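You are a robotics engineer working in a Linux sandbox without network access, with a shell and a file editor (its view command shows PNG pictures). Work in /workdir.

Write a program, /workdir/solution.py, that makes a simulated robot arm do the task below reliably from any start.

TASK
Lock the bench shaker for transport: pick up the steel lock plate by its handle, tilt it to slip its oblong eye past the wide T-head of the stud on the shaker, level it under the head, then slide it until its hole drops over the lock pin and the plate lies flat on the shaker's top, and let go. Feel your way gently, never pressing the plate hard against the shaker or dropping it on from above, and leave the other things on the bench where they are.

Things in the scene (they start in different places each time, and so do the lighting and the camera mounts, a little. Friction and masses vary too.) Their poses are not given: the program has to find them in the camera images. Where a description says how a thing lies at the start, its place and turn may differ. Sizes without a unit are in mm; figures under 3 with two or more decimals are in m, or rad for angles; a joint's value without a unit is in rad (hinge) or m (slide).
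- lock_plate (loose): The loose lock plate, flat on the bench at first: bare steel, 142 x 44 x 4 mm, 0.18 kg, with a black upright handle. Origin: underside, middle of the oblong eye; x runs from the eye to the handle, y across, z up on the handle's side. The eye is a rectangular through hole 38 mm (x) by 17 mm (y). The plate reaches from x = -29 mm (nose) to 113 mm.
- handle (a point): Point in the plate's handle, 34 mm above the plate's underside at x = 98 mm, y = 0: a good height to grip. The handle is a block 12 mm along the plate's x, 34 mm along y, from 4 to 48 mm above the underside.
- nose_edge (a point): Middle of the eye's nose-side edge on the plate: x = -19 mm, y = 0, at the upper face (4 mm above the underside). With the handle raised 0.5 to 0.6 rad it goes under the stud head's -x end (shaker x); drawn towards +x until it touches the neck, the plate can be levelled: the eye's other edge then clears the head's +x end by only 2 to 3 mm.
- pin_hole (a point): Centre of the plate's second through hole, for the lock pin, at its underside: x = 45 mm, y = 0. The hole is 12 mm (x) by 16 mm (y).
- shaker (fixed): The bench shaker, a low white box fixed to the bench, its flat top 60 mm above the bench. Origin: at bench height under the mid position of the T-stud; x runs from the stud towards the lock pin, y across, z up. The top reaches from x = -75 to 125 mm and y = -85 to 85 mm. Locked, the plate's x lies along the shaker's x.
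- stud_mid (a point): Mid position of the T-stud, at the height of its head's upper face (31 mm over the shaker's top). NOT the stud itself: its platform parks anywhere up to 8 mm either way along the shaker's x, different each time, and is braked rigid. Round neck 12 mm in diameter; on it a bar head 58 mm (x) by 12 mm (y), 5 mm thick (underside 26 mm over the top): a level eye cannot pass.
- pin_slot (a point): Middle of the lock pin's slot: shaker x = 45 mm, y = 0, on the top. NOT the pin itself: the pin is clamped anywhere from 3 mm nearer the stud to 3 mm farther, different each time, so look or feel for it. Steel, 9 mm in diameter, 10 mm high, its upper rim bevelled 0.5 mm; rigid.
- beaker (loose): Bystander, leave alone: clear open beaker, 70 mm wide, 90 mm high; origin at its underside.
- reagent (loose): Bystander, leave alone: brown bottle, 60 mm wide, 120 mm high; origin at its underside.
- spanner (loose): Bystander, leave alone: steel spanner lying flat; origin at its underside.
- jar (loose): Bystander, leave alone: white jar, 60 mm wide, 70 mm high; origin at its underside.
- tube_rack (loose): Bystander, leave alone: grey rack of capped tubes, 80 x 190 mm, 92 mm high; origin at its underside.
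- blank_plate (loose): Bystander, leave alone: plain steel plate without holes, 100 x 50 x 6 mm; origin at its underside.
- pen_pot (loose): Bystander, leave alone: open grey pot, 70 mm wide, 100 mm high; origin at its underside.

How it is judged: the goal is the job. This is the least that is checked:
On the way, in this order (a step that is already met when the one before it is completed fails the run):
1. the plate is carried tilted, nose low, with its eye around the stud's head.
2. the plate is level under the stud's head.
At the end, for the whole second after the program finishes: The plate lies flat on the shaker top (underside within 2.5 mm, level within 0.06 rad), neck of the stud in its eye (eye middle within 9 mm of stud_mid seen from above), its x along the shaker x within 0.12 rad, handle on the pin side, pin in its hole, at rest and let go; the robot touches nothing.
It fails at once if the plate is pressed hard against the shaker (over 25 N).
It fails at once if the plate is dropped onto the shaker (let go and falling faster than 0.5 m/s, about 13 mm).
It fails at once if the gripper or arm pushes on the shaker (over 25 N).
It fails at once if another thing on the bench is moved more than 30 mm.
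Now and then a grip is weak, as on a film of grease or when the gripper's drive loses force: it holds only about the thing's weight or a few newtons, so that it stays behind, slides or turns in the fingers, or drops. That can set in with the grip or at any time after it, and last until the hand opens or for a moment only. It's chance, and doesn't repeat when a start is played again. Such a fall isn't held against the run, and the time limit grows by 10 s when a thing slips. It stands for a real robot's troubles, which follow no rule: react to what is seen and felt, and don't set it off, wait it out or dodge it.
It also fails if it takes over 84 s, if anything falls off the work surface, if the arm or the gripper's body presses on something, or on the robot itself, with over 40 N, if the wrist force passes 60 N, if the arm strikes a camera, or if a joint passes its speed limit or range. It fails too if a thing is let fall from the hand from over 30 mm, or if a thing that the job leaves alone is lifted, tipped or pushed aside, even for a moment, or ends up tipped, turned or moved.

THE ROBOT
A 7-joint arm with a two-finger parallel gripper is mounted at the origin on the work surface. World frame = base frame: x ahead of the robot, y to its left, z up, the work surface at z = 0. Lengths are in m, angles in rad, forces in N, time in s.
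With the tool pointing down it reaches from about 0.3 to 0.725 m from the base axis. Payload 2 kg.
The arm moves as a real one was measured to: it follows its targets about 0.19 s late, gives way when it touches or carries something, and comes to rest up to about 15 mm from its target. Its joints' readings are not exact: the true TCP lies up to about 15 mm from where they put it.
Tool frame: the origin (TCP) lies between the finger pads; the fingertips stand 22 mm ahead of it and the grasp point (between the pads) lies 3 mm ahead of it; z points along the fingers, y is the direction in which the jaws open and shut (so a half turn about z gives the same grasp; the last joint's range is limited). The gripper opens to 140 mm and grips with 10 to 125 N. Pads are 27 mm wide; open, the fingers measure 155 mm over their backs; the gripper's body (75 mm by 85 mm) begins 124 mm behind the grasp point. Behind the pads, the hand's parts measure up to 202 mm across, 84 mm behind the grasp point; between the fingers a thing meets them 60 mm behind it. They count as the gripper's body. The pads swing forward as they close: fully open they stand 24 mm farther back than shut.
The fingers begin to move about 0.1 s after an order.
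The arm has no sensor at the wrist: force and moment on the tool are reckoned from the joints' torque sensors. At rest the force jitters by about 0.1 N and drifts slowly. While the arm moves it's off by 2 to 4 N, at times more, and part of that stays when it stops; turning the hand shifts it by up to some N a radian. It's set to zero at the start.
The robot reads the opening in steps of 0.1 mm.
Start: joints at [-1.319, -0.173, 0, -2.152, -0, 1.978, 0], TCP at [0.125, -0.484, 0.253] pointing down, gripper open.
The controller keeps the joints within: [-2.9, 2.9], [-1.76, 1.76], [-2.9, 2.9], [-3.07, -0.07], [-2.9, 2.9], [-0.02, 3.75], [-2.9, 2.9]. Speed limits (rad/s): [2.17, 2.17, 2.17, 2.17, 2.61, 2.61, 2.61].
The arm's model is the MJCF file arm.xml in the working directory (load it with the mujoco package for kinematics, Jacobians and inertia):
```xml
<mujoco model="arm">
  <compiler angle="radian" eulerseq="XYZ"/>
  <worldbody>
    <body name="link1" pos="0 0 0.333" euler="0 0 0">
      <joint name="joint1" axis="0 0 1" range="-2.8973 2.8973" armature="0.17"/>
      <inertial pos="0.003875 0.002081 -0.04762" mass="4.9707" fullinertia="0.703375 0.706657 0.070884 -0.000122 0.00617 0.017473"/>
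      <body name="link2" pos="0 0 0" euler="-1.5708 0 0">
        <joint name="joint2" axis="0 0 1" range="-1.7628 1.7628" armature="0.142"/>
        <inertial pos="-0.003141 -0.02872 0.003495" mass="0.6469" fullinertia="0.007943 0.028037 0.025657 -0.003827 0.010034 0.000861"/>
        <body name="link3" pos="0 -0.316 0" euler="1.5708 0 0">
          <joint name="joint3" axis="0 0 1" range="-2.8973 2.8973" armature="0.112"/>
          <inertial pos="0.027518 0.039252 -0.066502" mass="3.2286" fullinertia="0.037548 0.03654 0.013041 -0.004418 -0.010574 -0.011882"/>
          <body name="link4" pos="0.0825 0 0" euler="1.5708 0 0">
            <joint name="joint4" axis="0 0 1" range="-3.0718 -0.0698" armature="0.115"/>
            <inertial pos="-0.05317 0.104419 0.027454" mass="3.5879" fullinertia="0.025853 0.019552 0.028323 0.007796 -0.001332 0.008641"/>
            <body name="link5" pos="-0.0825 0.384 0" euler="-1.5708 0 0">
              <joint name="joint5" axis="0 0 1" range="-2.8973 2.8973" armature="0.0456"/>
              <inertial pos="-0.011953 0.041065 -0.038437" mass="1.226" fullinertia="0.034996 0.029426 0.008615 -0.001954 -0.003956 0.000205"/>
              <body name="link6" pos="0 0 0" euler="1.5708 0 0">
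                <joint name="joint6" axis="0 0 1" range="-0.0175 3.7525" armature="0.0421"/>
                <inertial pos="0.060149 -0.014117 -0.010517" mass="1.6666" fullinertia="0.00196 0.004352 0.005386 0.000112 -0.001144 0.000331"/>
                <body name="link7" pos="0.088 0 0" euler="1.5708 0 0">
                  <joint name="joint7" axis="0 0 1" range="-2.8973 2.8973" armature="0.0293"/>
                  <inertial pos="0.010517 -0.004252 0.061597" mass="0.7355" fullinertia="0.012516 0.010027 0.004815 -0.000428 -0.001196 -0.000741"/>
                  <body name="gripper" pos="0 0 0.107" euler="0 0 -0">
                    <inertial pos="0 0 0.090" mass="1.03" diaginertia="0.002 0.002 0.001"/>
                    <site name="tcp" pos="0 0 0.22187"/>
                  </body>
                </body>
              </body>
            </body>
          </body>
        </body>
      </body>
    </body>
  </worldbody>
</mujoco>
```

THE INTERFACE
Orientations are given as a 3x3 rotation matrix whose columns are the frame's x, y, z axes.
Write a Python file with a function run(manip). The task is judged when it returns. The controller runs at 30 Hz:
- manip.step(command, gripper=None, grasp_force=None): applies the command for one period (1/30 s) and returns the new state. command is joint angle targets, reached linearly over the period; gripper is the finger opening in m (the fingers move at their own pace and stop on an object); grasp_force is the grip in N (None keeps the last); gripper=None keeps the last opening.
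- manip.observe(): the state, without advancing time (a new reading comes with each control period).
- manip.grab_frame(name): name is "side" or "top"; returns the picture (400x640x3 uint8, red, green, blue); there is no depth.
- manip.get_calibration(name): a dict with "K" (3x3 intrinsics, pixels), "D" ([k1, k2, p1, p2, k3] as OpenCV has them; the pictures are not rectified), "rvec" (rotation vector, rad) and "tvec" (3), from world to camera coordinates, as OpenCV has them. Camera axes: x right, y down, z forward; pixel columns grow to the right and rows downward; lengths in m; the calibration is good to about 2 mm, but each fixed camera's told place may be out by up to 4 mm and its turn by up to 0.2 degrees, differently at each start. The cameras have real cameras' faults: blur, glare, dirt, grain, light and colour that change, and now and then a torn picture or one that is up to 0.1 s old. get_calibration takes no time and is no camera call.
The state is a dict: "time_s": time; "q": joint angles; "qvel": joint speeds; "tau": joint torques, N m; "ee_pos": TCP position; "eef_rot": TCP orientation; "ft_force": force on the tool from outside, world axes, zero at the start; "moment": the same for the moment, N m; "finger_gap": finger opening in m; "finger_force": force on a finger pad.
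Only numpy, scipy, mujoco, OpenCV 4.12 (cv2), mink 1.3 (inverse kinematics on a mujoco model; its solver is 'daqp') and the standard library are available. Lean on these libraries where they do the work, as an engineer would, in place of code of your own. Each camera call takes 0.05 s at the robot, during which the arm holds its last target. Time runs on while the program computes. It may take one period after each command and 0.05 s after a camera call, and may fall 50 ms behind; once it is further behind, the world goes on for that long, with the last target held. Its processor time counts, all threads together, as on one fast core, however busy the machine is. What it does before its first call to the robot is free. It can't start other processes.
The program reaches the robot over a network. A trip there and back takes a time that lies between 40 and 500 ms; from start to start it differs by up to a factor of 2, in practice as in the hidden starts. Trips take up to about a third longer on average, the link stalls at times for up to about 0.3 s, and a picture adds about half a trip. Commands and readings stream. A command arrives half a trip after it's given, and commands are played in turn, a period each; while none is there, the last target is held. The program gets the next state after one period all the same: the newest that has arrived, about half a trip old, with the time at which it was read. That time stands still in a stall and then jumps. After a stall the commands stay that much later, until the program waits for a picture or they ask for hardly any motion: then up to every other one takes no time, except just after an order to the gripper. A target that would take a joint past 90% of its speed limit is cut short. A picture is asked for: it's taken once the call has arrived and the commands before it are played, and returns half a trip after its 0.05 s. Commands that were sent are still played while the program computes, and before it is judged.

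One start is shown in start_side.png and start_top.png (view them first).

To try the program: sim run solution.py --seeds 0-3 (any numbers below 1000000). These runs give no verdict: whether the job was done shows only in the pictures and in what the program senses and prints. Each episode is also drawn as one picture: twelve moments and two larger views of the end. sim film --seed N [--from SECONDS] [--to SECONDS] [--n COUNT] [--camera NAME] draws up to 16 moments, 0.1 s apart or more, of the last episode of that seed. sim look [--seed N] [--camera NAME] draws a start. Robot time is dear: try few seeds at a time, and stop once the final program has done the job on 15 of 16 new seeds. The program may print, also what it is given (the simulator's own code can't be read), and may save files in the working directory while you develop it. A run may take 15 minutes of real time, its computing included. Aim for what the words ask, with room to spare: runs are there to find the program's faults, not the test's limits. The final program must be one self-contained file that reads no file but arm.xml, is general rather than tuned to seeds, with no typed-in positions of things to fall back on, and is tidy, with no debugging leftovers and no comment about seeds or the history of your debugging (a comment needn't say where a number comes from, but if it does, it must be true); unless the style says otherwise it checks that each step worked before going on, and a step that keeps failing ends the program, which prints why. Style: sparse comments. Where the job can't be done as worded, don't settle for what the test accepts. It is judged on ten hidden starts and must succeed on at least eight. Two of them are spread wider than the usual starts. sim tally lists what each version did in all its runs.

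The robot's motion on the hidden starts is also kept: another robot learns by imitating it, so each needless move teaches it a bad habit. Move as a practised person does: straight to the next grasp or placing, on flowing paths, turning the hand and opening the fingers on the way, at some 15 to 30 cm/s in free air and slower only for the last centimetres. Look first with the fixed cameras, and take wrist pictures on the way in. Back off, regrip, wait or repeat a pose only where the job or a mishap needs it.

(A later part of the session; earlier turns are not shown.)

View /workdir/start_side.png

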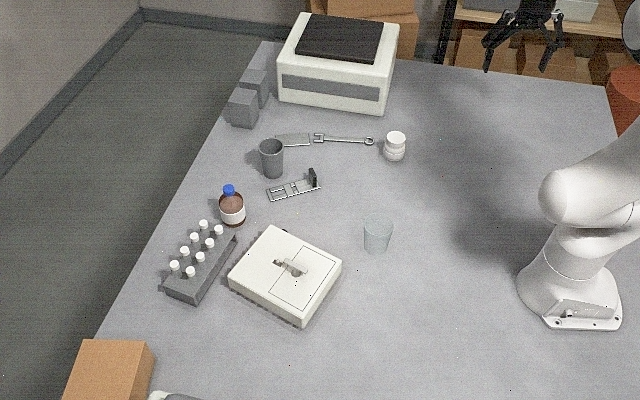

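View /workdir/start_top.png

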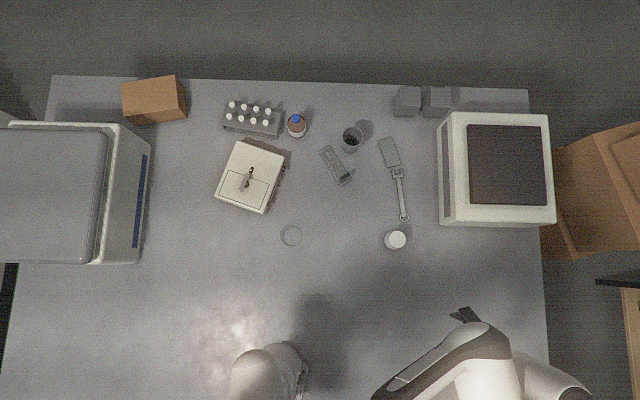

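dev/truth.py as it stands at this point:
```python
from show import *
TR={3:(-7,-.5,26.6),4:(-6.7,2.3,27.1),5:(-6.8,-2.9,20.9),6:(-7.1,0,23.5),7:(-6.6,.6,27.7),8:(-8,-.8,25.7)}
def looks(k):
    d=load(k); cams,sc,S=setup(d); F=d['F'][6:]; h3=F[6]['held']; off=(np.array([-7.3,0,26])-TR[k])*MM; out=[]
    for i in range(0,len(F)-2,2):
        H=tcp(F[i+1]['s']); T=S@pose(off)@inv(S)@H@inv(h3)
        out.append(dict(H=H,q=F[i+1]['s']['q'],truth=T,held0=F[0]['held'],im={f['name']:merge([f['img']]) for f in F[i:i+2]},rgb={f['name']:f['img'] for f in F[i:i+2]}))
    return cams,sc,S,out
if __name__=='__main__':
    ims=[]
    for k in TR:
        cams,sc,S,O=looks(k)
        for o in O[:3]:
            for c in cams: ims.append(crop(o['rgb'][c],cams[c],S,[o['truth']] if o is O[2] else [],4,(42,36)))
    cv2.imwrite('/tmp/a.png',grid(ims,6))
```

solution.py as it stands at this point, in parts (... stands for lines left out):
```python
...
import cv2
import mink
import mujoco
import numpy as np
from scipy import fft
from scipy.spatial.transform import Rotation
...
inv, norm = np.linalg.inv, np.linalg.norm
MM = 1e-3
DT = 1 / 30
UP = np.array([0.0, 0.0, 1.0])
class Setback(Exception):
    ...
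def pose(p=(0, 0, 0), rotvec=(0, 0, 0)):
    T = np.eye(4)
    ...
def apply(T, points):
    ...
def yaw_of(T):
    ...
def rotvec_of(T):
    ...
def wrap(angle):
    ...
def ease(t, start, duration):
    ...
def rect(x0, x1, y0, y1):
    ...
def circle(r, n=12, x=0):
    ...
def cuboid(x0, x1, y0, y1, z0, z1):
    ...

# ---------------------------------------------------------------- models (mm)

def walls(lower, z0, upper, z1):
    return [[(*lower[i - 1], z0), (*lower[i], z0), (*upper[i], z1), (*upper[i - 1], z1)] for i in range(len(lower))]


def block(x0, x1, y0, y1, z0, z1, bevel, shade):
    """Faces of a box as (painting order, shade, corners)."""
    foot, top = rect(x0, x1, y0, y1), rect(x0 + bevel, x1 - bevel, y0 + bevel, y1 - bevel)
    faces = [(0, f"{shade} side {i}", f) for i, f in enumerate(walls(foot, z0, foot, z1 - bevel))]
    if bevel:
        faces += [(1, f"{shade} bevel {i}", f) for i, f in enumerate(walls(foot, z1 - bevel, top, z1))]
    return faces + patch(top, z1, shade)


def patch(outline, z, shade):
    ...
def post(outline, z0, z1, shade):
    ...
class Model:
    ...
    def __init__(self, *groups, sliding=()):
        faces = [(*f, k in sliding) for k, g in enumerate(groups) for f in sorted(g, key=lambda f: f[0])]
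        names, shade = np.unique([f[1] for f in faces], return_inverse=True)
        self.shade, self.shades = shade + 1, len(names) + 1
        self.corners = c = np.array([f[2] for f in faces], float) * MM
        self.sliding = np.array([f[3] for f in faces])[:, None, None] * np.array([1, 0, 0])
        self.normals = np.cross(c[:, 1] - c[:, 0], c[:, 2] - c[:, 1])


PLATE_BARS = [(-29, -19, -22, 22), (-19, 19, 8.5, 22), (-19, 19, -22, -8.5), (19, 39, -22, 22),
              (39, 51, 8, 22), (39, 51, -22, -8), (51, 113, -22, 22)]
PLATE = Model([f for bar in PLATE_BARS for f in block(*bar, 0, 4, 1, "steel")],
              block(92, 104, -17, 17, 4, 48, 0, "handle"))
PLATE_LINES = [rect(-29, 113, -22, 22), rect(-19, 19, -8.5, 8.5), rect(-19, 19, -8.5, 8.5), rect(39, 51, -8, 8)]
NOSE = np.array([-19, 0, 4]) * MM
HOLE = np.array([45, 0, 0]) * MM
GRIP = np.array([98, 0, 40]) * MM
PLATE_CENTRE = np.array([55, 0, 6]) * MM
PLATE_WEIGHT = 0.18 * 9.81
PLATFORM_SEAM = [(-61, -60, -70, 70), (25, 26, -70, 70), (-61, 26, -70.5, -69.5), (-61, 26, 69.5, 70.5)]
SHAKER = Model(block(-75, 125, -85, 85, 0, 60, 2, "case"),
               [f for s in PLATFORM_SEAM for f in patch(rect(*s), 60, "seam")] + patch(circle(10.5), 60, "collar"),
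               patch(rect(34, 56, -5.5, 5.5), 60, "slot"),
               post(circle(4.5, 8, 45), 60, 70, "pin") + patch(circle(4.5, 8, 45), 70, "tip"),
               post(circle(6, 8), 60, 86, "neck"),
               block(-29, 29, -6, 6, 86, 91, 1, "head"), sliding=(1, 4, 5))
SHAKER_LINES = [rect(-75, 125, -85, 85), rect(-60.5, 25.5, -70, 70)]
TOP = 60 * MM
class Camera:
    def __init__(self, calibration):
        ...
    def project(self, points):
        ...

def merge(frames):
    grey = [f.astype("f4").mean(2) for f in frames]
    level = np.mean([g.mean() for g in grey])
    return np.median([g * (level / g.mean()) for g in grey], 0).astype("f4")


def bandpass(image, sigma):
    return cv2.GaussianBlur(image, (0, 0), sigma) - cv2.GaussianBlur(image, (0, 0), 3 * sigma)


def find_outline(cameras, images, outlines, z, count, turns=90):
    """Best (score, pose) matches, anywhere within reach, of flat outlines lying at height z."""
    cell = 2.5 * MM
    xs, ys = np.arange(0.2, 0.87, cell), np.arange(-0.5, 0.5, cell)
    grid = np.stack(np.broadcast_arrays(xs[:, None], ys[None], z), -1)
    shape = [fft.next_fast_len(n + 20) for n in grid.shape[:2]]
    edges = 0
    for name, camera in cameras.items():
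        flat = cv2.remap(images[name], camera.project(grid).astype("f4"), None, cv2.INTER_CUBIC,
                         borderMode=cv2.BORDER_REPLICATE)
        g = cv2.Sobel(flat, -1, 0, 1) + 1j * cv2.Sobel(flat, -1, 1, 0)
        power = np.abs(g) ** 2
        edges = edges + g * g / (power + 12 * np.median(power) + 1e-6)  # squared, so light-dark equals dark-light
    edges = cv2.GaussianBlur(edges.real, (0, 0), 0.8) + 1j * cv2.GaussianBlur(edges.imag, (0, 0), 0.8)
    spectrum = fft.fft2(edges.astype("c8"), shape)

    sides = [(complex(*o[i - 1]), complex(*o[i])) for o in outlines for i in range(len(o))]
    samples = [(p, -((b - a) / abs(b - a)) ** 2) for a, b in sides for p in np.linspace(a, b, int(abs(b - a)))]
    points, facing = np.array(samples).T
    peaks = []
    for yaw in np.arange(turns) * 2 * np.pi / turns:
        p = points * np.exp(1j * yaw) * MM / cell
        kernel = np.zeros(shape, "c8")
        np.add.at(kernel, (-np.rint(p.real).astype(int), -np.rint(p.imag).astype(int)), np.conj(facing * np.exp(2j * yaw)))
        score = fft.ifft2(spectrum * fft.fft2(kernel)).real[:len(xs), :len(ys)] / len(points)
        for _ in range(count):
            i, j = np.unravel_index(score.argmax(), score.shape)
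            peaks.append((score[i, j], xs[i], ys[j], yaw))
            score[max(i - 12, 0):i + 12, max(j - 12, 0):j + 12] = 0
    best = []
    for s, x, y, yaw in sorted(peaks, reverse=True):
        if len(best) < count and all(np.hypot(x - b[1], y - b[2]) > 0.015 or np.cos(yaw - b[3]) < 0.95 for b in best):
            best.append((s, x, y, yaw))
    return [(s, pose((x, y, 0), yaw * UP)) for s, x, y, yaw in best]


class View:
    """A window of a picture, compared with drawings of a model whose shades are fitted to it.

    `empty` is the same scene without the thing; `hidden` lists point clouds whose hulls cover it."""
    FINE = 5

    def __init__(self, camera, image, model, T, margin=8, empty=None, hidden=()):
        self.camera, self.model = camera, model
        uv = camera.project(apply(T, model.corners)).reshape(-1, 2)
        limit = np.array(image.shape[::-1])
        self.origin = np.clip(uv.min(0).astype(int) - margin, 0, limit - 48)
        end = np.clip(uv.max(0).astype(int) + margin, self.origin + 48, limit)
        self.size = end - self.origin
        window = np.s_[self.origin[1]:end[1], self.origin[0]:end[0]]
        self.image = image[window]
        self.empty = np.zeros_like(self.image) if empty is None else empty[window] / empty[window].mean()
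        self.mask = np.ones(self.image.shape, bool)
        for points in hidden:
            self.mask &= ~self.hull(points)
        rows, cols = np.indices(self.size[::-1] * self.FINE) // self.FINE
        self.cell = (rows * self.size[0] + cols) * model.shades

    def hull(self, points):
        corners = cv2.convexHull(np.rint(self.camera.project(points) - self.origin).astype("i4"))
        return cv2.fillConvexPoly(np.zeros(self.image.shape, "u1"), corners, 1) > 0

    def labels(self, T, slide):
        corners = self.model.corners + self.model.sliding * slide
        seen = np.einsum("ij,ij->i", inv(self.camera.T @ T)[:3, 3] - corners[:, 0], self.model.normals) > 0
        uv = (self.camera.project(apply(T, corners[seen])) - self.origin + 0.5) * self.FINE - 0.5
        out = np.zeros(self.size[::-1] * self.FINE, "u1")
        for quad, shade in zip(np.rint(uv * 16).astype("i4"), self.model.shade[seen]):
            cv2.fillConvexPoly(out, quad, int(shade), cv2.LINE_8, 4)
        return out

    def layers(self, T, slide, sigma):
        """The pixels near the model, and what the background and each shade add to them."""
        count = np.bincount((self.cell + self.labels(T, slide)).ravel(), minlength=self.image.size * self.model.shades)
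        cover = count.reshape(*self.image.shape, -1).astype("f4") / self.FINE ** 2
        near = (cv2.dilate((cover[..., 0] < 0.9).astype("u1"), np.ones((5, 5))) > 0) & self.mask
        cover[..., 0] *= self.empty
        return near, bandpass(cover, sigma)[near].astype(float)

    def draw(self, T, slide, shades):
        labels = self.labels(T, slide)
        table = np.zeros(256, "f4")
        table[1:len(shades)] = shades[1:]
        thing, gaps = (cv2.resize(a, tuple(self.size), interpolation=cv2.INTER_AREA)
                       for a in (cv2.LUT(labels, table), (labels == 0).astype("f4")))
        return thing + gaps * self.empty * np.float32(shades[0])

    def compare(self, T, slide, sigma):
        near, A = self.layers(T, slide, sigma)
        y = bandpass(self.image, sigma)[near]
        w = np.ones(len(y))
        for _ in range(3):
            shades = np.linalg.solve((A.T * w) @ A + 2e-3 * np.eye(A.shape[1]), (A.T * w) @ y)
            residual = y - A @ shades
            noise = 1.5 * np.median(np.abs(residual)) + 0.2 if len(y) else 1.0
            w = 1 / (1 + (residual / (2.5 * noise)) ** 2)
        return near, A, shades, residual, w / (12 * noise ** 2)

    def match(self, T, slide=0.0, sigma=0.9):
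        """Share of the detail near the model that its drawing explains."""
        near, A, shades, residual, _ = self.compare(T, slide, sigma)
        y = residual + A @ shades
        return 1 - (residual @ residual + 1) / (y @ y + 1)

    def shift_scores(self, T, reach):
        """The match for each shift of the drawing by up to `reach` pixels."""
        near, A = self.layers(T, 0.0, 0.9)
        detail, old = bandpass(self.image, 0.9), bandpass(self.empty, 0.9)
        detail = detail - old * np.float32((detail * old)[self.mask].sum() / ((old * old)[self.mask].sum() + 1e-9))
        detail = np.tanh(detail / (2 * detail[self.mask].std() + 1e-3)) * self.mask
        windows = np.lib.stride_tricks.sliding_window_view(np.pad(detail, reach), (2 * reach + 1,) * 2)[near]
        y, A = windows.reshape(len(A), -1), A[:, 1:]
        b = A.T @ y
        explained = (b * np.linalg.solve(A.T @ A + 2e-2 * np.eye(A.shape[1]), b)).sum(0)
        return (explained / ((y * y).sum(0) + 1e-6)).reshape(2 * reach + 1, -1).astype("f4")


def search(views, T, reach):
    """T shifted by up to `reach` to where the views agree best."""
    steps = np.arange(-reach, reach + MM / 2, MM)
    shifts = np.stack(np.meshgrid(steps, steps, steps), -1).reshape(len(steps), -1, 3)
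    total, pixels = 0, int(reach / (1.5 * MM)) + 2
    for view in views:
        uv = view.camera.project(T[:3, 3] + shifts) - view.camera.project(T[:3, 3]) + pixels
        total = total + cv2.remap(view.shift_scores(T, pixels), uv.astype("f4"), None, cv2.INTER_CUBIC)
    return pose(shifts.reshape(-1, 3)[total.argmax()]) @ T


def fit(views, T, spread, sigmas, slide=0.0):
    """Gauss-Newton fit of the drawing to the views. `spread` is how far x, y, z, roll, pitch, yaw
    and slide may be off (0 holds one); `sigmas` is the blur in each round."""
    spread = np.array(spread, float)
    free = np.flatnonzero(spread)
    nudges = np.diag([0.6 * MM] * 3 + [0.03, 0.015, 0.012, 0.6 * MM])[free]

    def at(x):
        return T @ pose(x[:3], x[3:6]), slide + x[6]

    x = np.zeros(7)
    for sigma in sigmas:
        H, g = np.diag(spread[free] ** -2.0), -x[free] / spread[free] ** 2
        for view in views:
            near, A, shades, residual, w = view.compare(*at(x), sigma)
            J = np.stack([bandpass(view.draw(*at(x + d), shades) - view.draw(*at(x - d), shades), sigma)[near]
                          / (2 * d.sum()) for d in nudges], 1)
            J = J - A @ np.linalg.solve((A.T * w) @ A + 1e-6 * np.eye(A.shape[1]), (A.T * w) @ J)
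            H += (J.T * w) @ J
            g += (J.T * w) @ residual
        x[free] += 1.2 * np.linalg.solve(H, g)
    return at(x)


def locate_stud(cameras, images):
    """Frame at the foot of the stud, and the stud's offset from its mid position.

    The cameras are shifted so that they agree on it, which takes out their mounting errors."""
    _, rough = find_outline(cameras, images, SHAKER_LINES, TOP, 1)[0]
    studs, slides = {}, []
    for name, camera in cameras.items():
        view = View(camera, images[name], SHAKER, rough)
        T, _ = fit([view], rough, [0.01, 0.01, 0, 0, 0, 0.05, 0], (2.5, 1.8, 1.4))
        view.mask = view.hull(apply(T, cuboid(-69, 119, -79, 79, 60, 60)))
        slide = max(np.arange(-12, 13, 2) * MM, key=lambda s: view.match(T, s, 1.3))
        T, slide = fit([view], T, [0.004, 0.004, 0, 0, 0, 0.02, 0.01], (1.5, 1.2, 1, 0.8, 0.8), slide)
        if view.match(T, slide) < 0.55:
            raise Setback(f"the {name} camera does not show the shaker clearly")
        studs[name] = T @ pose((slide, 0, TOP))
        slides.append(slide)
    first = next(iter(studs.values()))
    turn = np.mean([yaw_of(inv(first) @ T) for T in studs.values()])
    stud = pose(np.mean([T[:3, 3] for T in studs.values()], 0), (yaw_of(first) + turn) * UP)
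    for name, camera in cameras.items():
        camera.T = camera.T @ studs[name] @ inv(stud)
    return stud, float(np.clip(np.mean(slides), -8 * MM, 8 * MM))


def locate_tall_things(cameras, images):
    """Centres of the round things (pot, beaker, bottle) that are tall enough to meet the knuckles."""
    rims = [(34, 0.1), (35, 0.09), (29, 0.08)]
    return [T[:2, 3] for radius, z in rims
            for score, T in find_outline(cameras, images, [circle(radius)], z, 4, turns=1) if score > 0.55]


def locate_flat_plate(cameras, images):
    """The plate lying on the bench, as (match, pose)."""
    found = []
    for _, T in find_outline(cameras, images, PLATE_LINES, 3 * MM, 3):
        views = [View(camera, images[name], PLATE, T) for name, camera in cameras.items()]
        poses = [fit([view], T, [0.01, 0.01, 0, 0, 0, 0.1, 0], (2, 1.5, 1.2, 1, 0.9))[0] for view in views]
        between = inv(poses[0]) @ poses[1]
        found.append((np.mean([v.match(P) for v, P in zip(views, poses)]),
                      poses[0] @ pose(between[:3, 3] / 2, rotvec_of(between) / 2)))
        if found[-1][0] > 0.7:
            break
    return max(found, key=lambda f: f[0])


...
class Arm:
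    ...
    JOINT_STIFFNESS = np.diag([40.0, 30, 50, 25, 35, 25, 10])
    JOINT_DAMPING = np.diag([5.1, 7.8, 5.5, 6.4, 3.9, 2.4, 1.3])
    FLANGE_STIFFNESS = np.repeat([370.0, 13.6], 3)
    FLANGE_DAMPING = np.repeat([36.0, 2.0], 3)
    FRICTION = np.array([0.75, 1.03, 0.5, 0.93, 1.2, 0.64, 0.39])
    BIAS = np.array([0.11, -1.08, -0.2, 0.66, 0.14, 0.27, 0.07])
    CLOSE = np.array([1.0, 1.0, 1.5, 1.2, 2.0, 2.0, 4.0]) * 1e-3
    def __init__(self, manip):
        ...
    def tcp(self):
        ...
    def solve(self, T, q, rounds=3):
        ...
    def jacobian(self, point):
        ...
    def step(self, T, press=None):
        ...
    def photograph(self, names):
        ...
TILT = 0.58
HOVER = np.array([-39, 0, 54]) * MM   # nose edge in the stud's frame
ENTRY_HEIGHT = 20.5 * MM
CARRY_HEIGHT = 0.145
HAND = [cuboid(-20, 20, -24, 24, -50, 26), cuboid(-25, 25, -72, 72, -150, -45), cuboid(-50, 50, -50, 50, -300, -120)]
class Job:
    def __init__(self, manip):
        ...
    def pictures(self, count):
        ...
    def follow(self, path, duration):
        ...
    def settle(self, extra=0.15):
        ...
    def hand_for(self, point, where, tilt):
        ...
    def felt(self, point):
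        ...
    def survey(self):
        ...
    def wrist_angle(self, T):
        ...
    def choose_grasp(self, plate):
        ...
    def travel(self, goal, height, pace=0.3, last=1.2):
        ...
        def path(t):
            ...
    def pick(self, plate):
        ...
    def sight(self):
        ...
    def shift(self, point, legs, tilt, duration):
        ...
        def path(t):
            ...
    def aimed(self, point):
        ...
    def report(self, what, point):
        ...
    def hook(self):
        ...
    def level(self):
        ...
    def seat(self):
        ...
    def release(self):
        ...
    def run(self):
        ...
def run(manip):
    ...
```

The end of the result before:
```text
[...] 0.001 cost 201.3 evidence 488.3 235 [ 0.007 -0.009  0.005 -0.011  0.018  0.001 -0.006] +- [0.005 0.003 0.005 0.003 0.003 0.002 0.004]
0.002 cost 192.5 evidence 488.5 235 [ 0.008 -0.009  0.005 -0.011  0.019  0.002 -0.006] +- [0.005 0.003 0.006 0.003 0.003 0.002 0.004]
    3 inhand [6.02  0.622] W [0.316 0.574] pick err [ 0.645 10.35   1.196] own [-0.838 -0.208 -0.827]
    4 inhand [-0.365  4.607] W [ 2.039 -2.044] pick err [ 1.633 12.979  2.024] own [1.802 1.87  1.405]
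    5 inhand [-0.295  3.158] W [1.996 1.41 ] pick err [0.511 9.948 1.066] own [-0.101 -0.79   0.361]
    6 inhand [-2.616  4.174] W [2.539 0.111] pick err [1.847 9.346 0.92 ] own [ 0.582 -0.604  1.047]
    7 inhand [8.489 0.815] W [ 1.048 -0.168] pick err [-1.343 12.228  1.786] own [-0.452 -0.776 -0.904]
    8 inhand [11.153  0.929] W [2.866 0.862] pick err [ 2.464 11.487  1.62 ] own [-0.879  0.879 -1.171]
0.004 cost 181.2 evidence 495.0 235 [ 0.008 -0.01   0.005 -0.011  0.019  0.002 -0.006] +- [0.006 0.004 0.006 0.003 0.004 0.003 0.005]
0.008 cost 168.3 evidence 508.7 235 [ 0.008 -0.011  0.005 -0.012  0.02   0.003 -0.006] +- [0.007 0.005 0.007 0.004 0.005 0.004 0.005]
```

```bash
cd /workdir; cat > dev/ev2.py <<'E'
from truth import *
import solution as so, time
from multiprocessing import Pool
m=mujoco.MjModel.from_xml_path('arm.xml');dd=mujoco.MjData(m)
DQ=np.array([.007,-.009,.005,-.011,.018,.001,-.006])
def fk(q):
    dd.qpos[:]=q; mujoco.mj_kinematics(m,dd); T=np.eye(4); T[:3,:3]=dd.site_xmat[0].reshape(3,3); T[:3,3]=dd.site_xpos[0]; return T
cyl=lambda r,a,b:np.array([(*p,z) for p in circle(r) for z in(a,b)])*MM
def hand(g): return [cuboid(-14-g,14+g,-15-g,15+g,-50,22+g),np.r_[cuboid(-15-g,15+g,-38-g,38+g,-57,-57),cuboid(-15-g,15+g,-62-g,62+g,-150,-135)],cyl(42+g,-121,-215),cyl(48+g,-215,-300)]
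def zoned():
    faces=[]
    for b in PLATE_BARS[:-1]+[(51,113,-22,22)]:
        faces+=[(l,s+(' %d'%np.digitize(b[0],[-20,0,45]) if s=='steel' else ''),c) for l,s,c in block(*b,0,4,1,'steel')]
    return Model(faces,block(92,104,-17,17,4,48,0,'handle'))
PZ=zoned()
class GV(View):
    pass
DATA={k:looks(k) for k in TR}
def trial(a):
    k,j,n,opt=a; cams,sc,S,O=DATA[k]; o=O[j]; rng=np.random.default_rng(n+10*j+100*k); H=fk(o['q']+DQ)
    T0=o['truth'].copy(); T0[:3,:3]=(H@inv(o['held0']))[:3,:3]; T0[:3,3]+=apply(o['truth'],NOSE)-apply(T0,NOSE)
    T=pose(rng.normal(0,.004,3).clip(-.009,.009))@T0; M=opt.get('M',PLATE)
    hid=[apply(H,p) for p in hand(opt.get('g',4))]; t=time.process_time()
    vs=[View(cams[c],o['im'][c],M,T,14,sc[c],hid) for c in cams]
    T=search(vs,T,.014); e=lambda T:(apply(inv(S)@T,NOSE)-apply(inv(S)@T0,NOSE))*1e3; e0=e(T)
    T,_=fit(vs,T,[.004]*3+[opt.get('r',.015)]*3+[0],opt.get('s',(1.2,1,.9,.8,.8,.8)))
    return np.r_[e0,e(T),rotvec_of(inv(T0)@T)*1e3,time.process_time()-t]
if __name__=='__main__':
  with Pool(4) as p:
    for nm,opt in dict(base={},g0=dict(g=0),g8=dict(g=8),z=dict(M=PZ),zs=dict(M=PZ,s=(1,.8,.7,.6,.6,.6,.6,.6)),zl=dict(M=PZ,s=(1.5,1.5,1.2,1.2,1.2,1.2)),zr=dict(M=PZ,r=.007)).items():
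        R=np.array(p.map(trial,[(k,j,n,opt) for k in TR for j in(1,2) for n in range(3)]))
        print(nm,'mean',np.round(R.mean(0),1),'\n   sd',np.round(R.std(0),1),'max',np.round(abs(R).max(0),1)[:6])
        if nm in('base','zs'): print(np.round(R.reshape(12,3,-1)[:,:,[4,5]].transpose(2,1,0),1))
E
OMP_NUM_THREADS=1 OPENBLAS_NUM_THREADS=1 python dev/ev2.py
```

```text
base mean [-0.4 -0.1  0.8 -0.3  0.1  0.4 -1.  -2.6 -3.6  0.1] 
   sd [ 1.1  2.1  3.5  1.   1.3  2.4  9.4 10.3  4.8  0. ] max [2.7 4.9 8.1 1.8 3.8 7.1]
[[[ 0.2  1.3  0.8  3.2 -2.3  0.4 -0.1 -0.5 -1.5 -0.3  0.7 -0. ]
  [ 0.2 -2.  -0.2  0.1 -1.8  0.2 -0.1 -0.4 -1.1 -0.6  0.9  0. ]
  [ 0.2  1.8  1.5  3.8 -2.7  0.1 -0.2  0.3 -1.1 -0.8  2.1  0. ]]

 [[ 2.3  2.   1.8  3.  -1.7  1.3 -7.1  1.2 -0.   0.1  2.8  1.4]
  [ 2.9 -2.  -0.1 -3.3 -1.6  0.9 -2.3 -1.3  0.7 -0.6  3.3  1.4]
  [ 2.4  3.4  3.4  4.2 -3.2  0.8 -3.5 -1.6  0.5 -1.2  1.9  1.3]]]
g0 mean [-0.3  0.3  1.  -0.4  0.5  0.7 -2.3 -4.1 -3.9  0.1] 
   sd [ 1.2  2.4  4.1  1.   1.7  3.3 10.2 12.6  4.2  0. ] max [2.7 4.9 8.1 2.1 5.9 8.2]
g8 mean [-0.3 -0.6  0.1 -0.3 -0.1  0.3 -1.9  0.2 -4.5  0.1] 
   sd [ 1.3  2.2  4.   1.2  1.4  2.8 11.1 10.9  6.   0. ] max [ 4.6  4.8 10.5  3.8  4.   9.1]
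z mean [ 0.4 -0.7 -0.6 -0.3 -0.2  0.2 -5.1  0.2 -3.2  0.1] 
   sd [ 1.9  1.2  3.2  1.4  0.7  2.2  9.8 11.2  4.9  0. ] max [ 4.5  3.6 11.3  3.   1.7  7.2]
zs mean [ 0.4 -0.7 -0.6 -0.3 -0.1  0.4 -3.9  0.1 -2.6  0.1] 
   sd [1.9 1.2 3.2 1.5 0.7 2.2 8.6 9.9 3.4 0. ] max [ 4.5  3.6 11.3  3.1  2.4  7.9]
[[[ 0.3  0.7  0.3 -0.6  0.1  0.3 -0.7 -0.7 -1.1 -0.6  0.7  0.4]
  [ 0.4  0.5  0.1 -0.1  0.2  0.1 -0.8 -0.6 -0.4 -0.7  0.8  0.3]
  [ 0.2  0.6 -0.6 -2.4  0.1  0.  -0.9 -1.  -0.2 -0.8  1.4  0.6]]

 [[ 1.5  1.2  0.7 -4.8  2.2  0.8  1.7  0.6  0.2 -0.7  2.8  2. ]
  [ 2.6  0.9  0.9 -3.7  2.3  0.6  1.8  0.5 -1.8 -1.1  2.9  1.9]
  [ 1.2  1.1 -0.6 -7.9  2.7  0.5  1.4 -0.3 -1.6 -1.3  0.8  2.8]]]
zl mean [ 0.4 -0.7 -0.6 -0.1 -0.4 -0.5 -4.  -1.6 -1.8  0.1] 
   sd [ 1.9  1.2  3.2  1.5  0.9  2.6 11.9 13.5  5.6  0. ] max [ 4.5  3.6 11.3  3.3  2.   8.6]
zr mean [ 0.4 -0.7 -0.6 -0.2 -0.2  0.2 -2.6  0.7 -2.5  0.1] 
   sd [1.9 1.2 3.2 1.5 0.8 2.5 5.  7.2 3.9 0. ] max [ 4.5  3.6 11.3  3.6  2.6  9.2]
```

```bash
cd /workdir; cat > dev/ev3.py <<'E'
from ev2 import *
ims=[]
for k in TR:
  for j in (2,):
    cams,sc,S,O=DATA[k]; o=O[j]; H=fk(o['q']+DQ)
    T0=o['truth'].copy(); T0[:3,:3]=(H@inv(o['held0']))[:3,:3]; T0[:3,3]+=apply(o['truth'],NOSE)-apply(T0,NOSE)
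    hid=[apply(H,p) for p in hand(4)]
    v=View(cams['top'],o['im']['top'],PZ,T0,8,sc['top'],hid)
    near,A,sh,r,w=v.compare(T0,0,.8); y=bandpass(v.image,.8); m_=np.zeros_like(y); m_[near]=A@sh; rr=np.zeros_like(y); rr[near]=r; sc_=50/y[near].std()
    R=lambda a:cv2.resize(a.clip(0,255).astype('u1'),(250,300),interpolation=cv2.INTER_CUBIC)
    n=lambda a:(a-a.min())/np.ptp(a)*255
    ims+=[R(n(v.image)),R(n(v.image)*(.5+.5*v.mask)),R(n(v.empty)),R(n(v.image/v.empty))]+[R(a*sc_+128) for a in(y*near,m_,rr)]+[R(n(v.shift_scores(T0,5)))]
cv2.imwrite('/tmp/a.png',grid(ims,8))
E
python dev/ev3.py
```

View /tmp/a.png

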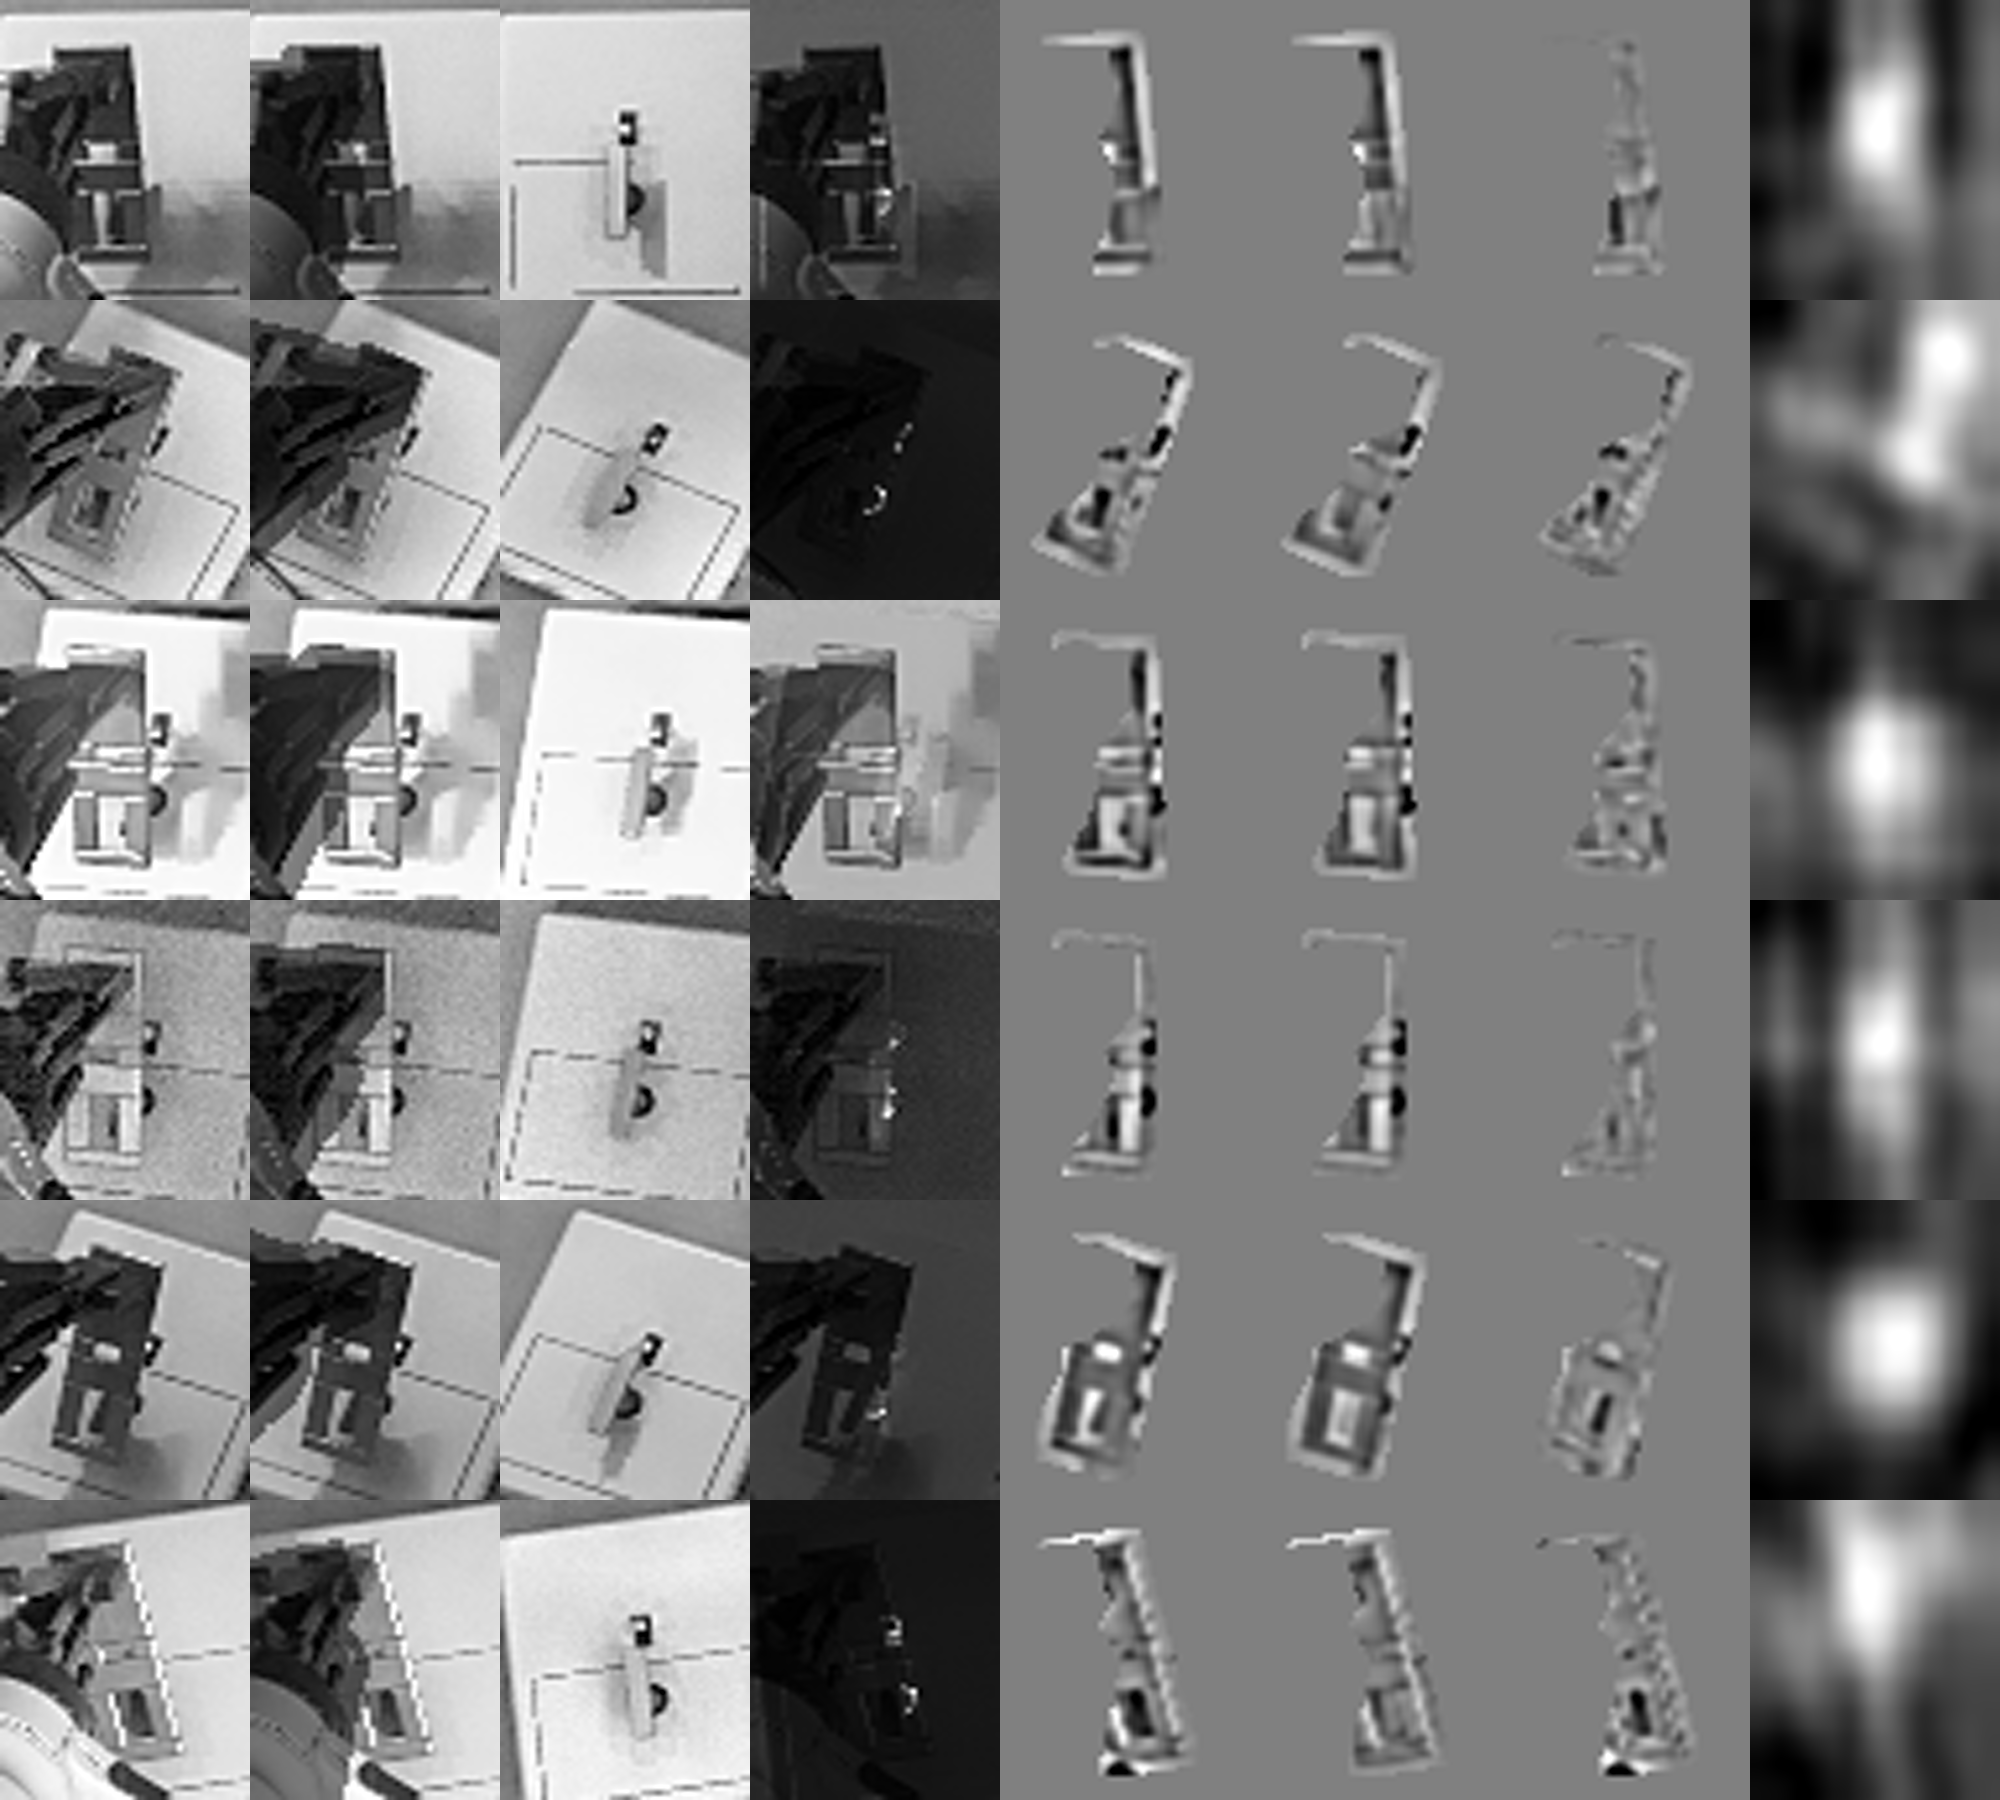

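```bash
cd /workdir; python - <<'E'
s=open('solution.py').read()
a=s.index('class View:'); b=s.index('def locate_stud')
new='''class View:
    """A window of a picture, compared with drawings of a model whose shades are fitted to it.

    Only pixels within `reach` of the model count, and none behind the point clouds in `hidden`.
    `empty` is the same scene without the thing; the parts in `shiny` may have changed shade since."""
    FINE = 5

    def __init__(self, camera, image, model, T, reach=2, hidden=(), inside=None, empty=None, shiny=()):
        self.camera, self.model = camera, model
        uv = camera.project(apply(T, model.corners)).reshape(-1, 2)
        limit = np.array(image.shape[::-1])
        self.origin = np.clip(uv.min(0).astype(int) - reach - 4, 0, limit - 24)
        end = np.clip(uv.max(0).astype(int) + reach + 5, self.origin + 24, limit)
        self.size = end - self.origin
        window = np.s_[self.origin[1]:end[1], self.origin[0]:end[0]]
        self.image = image[window][..., None]
        rows, cols = np.indices(self.size[::-1] * self.FINE) // self.FINE
        self.cell = (rows * self.size[0] + cols) * model.shades

        clear = np.ones(self.image.shape, bool) if inside is None else self.hull(inside) > 0.5
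        for points in hidden:
            clear &= self.hull(points) < 0.2
        self.clear = clear.astype("f4")
        outline = (self.shrink(self.labels(T, 0.0) > 0) > 0.1).astype("u1")
        self.near = (cv2.dilate(outline, np.ones((2 * reach + 1,) * 2)) > 0) & clear[..., 0]

        self.behind = np.ones_like(self.image)
        if empty is not None:
            old = empty[window][..., None] / empty[window].mean()
            y, x = np.mgrid[-1:1:1j * self.size[1], -1:1:1j * self.size[0]].astype("f4")[..., None]
            self.behind = np.dstack([old, old * x, old * y, old * x * y] + [self.hull(part) for part in shiny])

    def shrink(self, fine):
        return cv2.resize(fine.astype("f4"), tuple(self.size), interpolation=cv2.INTER_AREA)[..., None]

    def fine_pixels(self, points):
        return np.rint(((self.camera.project(points) - self.origin + 0.5) * self.FINE - 0.5) * 16).astype("i4")

    def hull(self, points):
        canvas = np.zeros(self.size[::-1] * self.FINE, "u1")
        return self.shrink(cv2.fillConvexPoly(canvas, cv2.convexHull(self.fine_pixels(points)), 1, cv2.LINE_8, 4))

    def labels(self, T, slide):
        corners = self.model.corners + self.model.sliding * slide
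        seen = np.einsum("ij,ij->i", inv(self.camera.T @ T)[:3, 3] - corners[:, 0], self.model.normals) > 0
        canvas = np.zeros(self.size[::-1] * self.FINE, "u1")
        for quad, shade in zip(self.fine_pixels(apply(T, corners[seen])), self.model.shade[seen]):
            cv2.fillConvexPoly(canvas, quad, int(shade), cv2.LINE_8, 4)
        return canvas

    def detail(self, layers, sigma):
        """Band-passed layers at the pixels that count."""
        stack = np.dstack([layers * self.clear, self.clear])
        sharp, soft = (cv2.GaussianBlur(stack, (0, 0), s)[self.near].astype(float) for s in (sigma, 3 * sigma))
        return sharp[:, :-1] / sharp[:, -1:] - soft[:, :-1] / soft[:, -1:]

    def draw(self, T, slide, shades):
        labels, n = self.labels(T, slide), self.model.shades
        table = np.zeros(256, "f4")
        table[1:n] = shades[:n - 1]
        background = self.behind @ shades[n - 1:, None].astype("f4")
        return self.shrink(cv2.LUT(labels, table)) + self.shrink(labels == 0) * background

    def compare(self, T, slide, sigma):
        count = np.bincount((self.cell + self.labels(T, slide)).ravel(), minlength=self.image.size * self.model.shades)
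        cover = count.reshape(*self.near.shape, -1).astype("f4") / self.FINE ** 2
        A = self.detail(np.dstack([self.image, cover[..., 1:], cover[..., :1] * self.behind]), sigma)
        y, A, w = A[:, 0], A[:, 1:], 1.0
        for _ in range(3):
            shades = np.linalg.solve((A.T * w) @ A + 2e-3 * np.eye(A.shape[1]), (A.T * w) @ y)
            residual = y - A @ shades
            noise = 1.5 * np.median(np.abs(residual)) + 0.2 if len(y) else 1.0
            w = 1 / (1 + (residual / (2.5 * noise)) ** 2)
        return A, shades, residual, w / (12 * noise ** 2)

    def match(self, T, slide=0.0, sigma=0.9):
        """Share of the picture's detail that the drawing explains."""
        A, shades, residual, _ = self.compare(T, slide, sigma)
        y = residual + A @ shades
        return 1 - (residual @ residual + 1) / (y @ y + 1)

    def misfit(self, T):
        """Negative log likelihood, give or take a constant."""
        residual = self.compare(T, 0.0, 0.8)[2]
        return len(residual) / 12 * np.log((np.abs(residual).sum() + 1) / (len(residual) + 1))

    def shifts(self, T, reach, count):
        """T, shifted level by up to `reach` to the places where the drawing resembles the picture most."""
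        steps = np.arange(-reach, reach + MM / 2, MM)
        moves = np.stack(np.broadcast_arrays(steps[:, None], steps, 0.0), -1)
        uv = self.camera.project(T[:3, 3] + moves) - self.camera.project(T[:3, 3])
        pixels = int(np.abs(uv).max()) + 2
        picture = np.zeros(self.near.shape, "f4")
        layers = self.detail(np.dstack([self.image, self.behind]), 0.9)
        new = layers[:, 0] - layers[:, 1:] @ np.linalg.lstsq(layers[:, 1:], layers[:, 0], rcond=1e-4)[0]
        picture[self.near] = np.tanh(new / (2 * new.std() + 1e-3))
        A = self.compare(T, 0.0, 0.9)[0][:, :self.model.shades - 1]
        y = np.lib.stride_tricks.sliding_window_view(np.pad(picture, pixels), (2 * pixels + 1,) * 2)[self.near]
        b = A.T @ y.reshape(len(A), -1)
        score = (b * np.linalg.solve(A.T @ A + 2e-2 * np.eye(A.shape[1]), b)).sum(0).reshape(2 * pixels + 1, -1)
        score = cv2.remap(score.astype("f4"), (uv + pixels).astype("f4"), None, cv2.INTER_CUBIC)
        found = []
        for _ in range(count):
            move = moves.reshape(-1, 3)[score.argmax()]
            found.append(pose(move) @ T)
            score[norm(moves - move, axis=2) < 3.5 * MM] = 0
        return found


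def fit(views, T, spread, sigmas, slide=0.0, expected=None):
    """Gauss-Newton fit of the drawing to the views. `spread` is how far x, y, z, roll, pitch, yaw and
    slide may be off the `expected` pose (0 holds one); `sigmas` is the blur in each round."""
    spread = np.array(spread, float)
    free = np.flatnonzero(spread)
    nudges = np.diag([0.6 * MM] * 3 + [0.03, 0.015, 0.012, 0.6 * MM])[free]
    expected = T if expected is None else expected

    def at(x):
        return expected @ pose(x[:3], x[3:6]), slide + x[6]

    x = np.r_[(inv(expected) @ T)[:3, 3], rotvec_of(inv(expected) @ T), 0]
    for sigma in sigmas:
        H, g = np.diag(spread[free] ** -2.0), -x[free] / spread[free] ** 2
        for view in views:
            A, shades, residual, w = view.compare(*at(x), sigma)
            J = view.detail(np.dstack([(view.draw(*at(x + d), shades) - view.draw(*at(x - d), shades)) / (2 * d.sum())
                                       for d in nudges]), sigma)
            J = J - A @ np.linalg.solve((A.T * w) @ A + 1e-6 * np.eye(A.shape[1]), (A.T * w) @ J)
            H += (J.T * w) @ J
            g += (J.T * w) @ residual
        x[free] += 1.3 * np.linalg.solve(H, g)
    return at(x)


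def track_plate(view_of, expected, doubt, turn_doubt):
    """Pose of the plate near an expected one. The side view gives a line of sight, the top view the place on it."""
    def surprise(T):
        return 1.5 * np.log1p((norm(T[:3, 3] - expected[:3, 3]) / doubt) ** 2)

    side = view_of("side", expected, 11)
    starts = [fit([side], T, [0.003, 0.003, 0, 0, 0, turn_doubt, 0], (1.1, 0.9, 0.8))[0]
              for T in side.shifts(expected, 18 * MM, 3)]
    T = min(starts, key=lambda T: side.misfit(T) + surprise(T))
    ray = inv(side.camera.T)[:3, 3] - T[:3, 3]
    top = view_of("top", T, 5)
    T = min((pose(ray * rise / ray[2]) @ T for rise in np.arange(-14, 15) * MM), key=lambda T: top.misfit(T) + surprise(T))
    views = [view_of(name, T, 2) for name in ("side", "top")]
    T, _ = fit(views, T, [doubt] * 3 + [turn_doubt] * 3 + [0], (1.0, 0.8, 0.8, 0.7, 0.7), expected=expected)
    return T, views


'''
s=s[:a]+new+s[b:]
s=s.replace('''        view = View(camera, images[name], SHAKER, rough)
        T, _ = fit([view], rough,''','''        T, _ = fit([View(camera, images[name], SHAKER, rough, 5)], rough,''')
s=s.replace("view.mask = view.hull(apply(T, cuboid(-69, 119, -79, 79, 60, 60)))","view = View(camera, images[name], SHAKER, T, inside=apply(T, cuboid(-71, 121, -80, 80, 60, 60)))")
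s=s.replace("View(camera, images[name], PLATE, T) for","View(camera, images[name], PLATE, T, 4) for")
a=s.index('def bandpass'); b=s.index('def find_outline'); s=s[:a]+s[b:]
s=s.replace('''def block(x0, x1, y0, y1, z0, z1, bevel, shade):''','''def block(x0, x1, y0, y1, z0, z1, bevel, shade, zone=0):''').replace("return faces + patch(top, z1, shade)",'return faces + patch(top, z1, f"{shade} {zone}")')
s=s.replace('block(*bar, 0, 4, 1, "steel")]','block(*bar, 0, 4, 1, "steel", np.digitize(bar[0], [-20, 0, 45]))]')
open('solution.py','w').write(s)
E
cat > dev/ev2.py <<'E'
from truth import *
import solution as so, time
from multiprocessing import Pool
m=mujoco.MjModel.from_xml_path('arm.xml');dd=mujoco.MjData(m)
DQ=np.array([.007,-.009,.005,-.011,.018,.001,-.006])
def fk(q):
    dd.qpos[:]=q; mujoco.mj_kinematics(m,dd); T=np.eye(4); T[:3,:3]=dd.site_xmat[0].reshape(3,3); T[:3,3]=dd.site_xpos[0]; return T
cyl=lambda r,a,b:np.array([(*p,z) for p in circle(r) for z in(a,b)])*MM
def hand(g): return [cuboid(-14-g,14+g,-15-g,15+g,-50,22+g),np.r_[cuboid(-15-g,15+g,-38-g,38+g,-57,-57),cuboid(-15-g,15+g,-62-g,62+g,-150,-135)],cyl(42+g,-121,-215),cyl(48+g,-215,-300)]
DATA={k:looks(k) for k in TR}
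def trial(a):
    k,j,n,opt=a; cams,sc,S,O=DATA[k]; o=O[j]; rng=np.random.default_rng(n+10*j+100*k); H=fk(o['q']+DQ)
    T0=o['truth'].copy(); T0[:3,:3]=(H@inv(o['held0']))[:3,:3]; T0[:3,3]+=apply(o['truth'],NOSE)-apply(T0,NOSE)
    T=pose(rng.normal(0,.004,3).clip(-.009,.009))@T0
    hid=[apply(H,p) for p in hand(opt.get('g',3))]; t=time.process_time()
    shiny=[apply(S,cuboid(-29,29,-6,6,31,31)),apply(S,cuboid(-29,29,-6,6,26,31))][:opt.get('sh',2)]
    T,vs=track_plate(lambda c,T,r:View(cams[c],o['im'][c],PLATE,T,r,hid,None,sc[c],shiny),T,.004,opt.get('r',.015))
    e=lambda T:(apply(inv(S)@T,NOSE)-apply(inv(S)@T0,NOSE))*1e3
    return np.r_[e(T),rotvec_of(inv(T0)@T)*1e3,[v.match(T) for v in vs],time.process_time()-t]
if __name__=='__main__':
  with Pool(4) as p:
    for nm,opt in dict(base={},g0=dict(g=0),g6=dict(g=6),sh1=dict(sh=1),zr=dict(r=.007)).items():
        R=np.array(p.map(trial,[(k,j,n,opt) for k in TR for j in(1,2) for n in range(3)]))
        print(nm,'mean',np.round(R.mean(0),2),'\n   sd',np.round(R.std(0),2),'max',np.round(abs(R).max(0),1)[:6])
        if nm in('base',): print(np.round(R.reshape(12,3,-1)[:,:,[1,2,6,7]].transpose(2,1,0),1))
E
export OMP_NUM_THREADS=1 OPENBLAS_NUM_THREADS=1; python dev/ev2.py
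```

```text
base mean [-0.45 -0.1   0.87 -3.68 -4.89 -0.97  0.89  0.86  0.22] 
   sd [1.24 0.55 1.26 8.18 9.22 4.69 0.07 0.11 0.02] max [ 2.8  1.2  3.2 20.9 18.5 16.6]
[[[ 0.3  0.2  0.   0.5  0.   0.1 -0.5 -0.6 -1.2 -1.1  0.4  0.4]
  [ 0.4  0.2  0.   0.7 -0.   0.1 -0.2 -0.5 -1.1 -0.8  0.1  0.6]
  [ 0.3 -0.1  0.1  0.5 -0.  -0.  -0.7 -0.7 -1.  -1.   0.6  0.5]]

 [[ 1.8  0.2  1.  -0.8  1.8  0.3  2.8  1.2 -0.6 -1.4  2.7  1.5]
  [ 2.   0.1  0.9 -0.5  1.7  0.2  3.2  1.8 -0.4 -1.1  2.2  1. ]
  [ 2.1 -0.3  0.8 -0.4  1.7  0.3  2.6  1.  -0.2 -1.5  2.9  0.9]]

 [[ 1.   0.9  0.9  0.9  0.9  0.9  0.7  0.8  1.   0.9  0.9  0.8]
  [ 1.   0.9  0.9  0.9  0.9  0.9  0.7  0.8  1.   0.9  0.9  0.8]
  [ 1.   0.9  0.9  0.9  0.9  0.9  0.7  0.8  1.   0.9  0.9  0.8]]

 [[ 1.   0.9  0.9  0.8  0.9  0.9  0.9  0.9  1.   0.9  0.6  0.7]
  [ 1.   0.9  0.9  0.8  0.9  0.9  0.9  0.9  1.   0.9  0.6  0.7]
  [ 1.   0.9  0.9  0.8  0.9  0.9  0.9  0.9  1.   0.9  0.6  0.7]]]
g0 mean [-0.47 -0.04  0.89 -3.86 -4.14 -1.58  0.88  0.86  0.22] 
   sd [1.27 0.54 1.3  7.36 9.83 3.72 0.07 0.11 0.01] max [ 2.7  1.4  2.9 20.5 18.6 14.6]
g6 mean [-0.45  0.02  0.98 -4.85 -3.47 -2.2   0.91  0.87  0.21] 
   sd [ 1.31  0.47  1.39 10.55 10.49  3.69  0.06  0.09  0.01] max [ 2.7  0.9  3.4 23.9 21.5 13.2]
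sh1 mean [-0.45 -0.09  0.9  -3.48 -4.39 -1.28  0.89  0.86  0.21] 
   sd [1.29 0.53 1.29 7.83 8.96 4.11 0.07 0.11 0.01] max [ 2.8  1.1  3.  20.1 19.1 15.7]
zr mean [-0.49 -0.09  0.95 -2.   -2.75 -1.12  0.89  0.85  0.21] 
   sd [1.24 0.62 1.23 4.22 6.89 3.24 0.07 0.11 0.01] max [ 2.6  1.1  3.  12.1 13.7 10.1]
```

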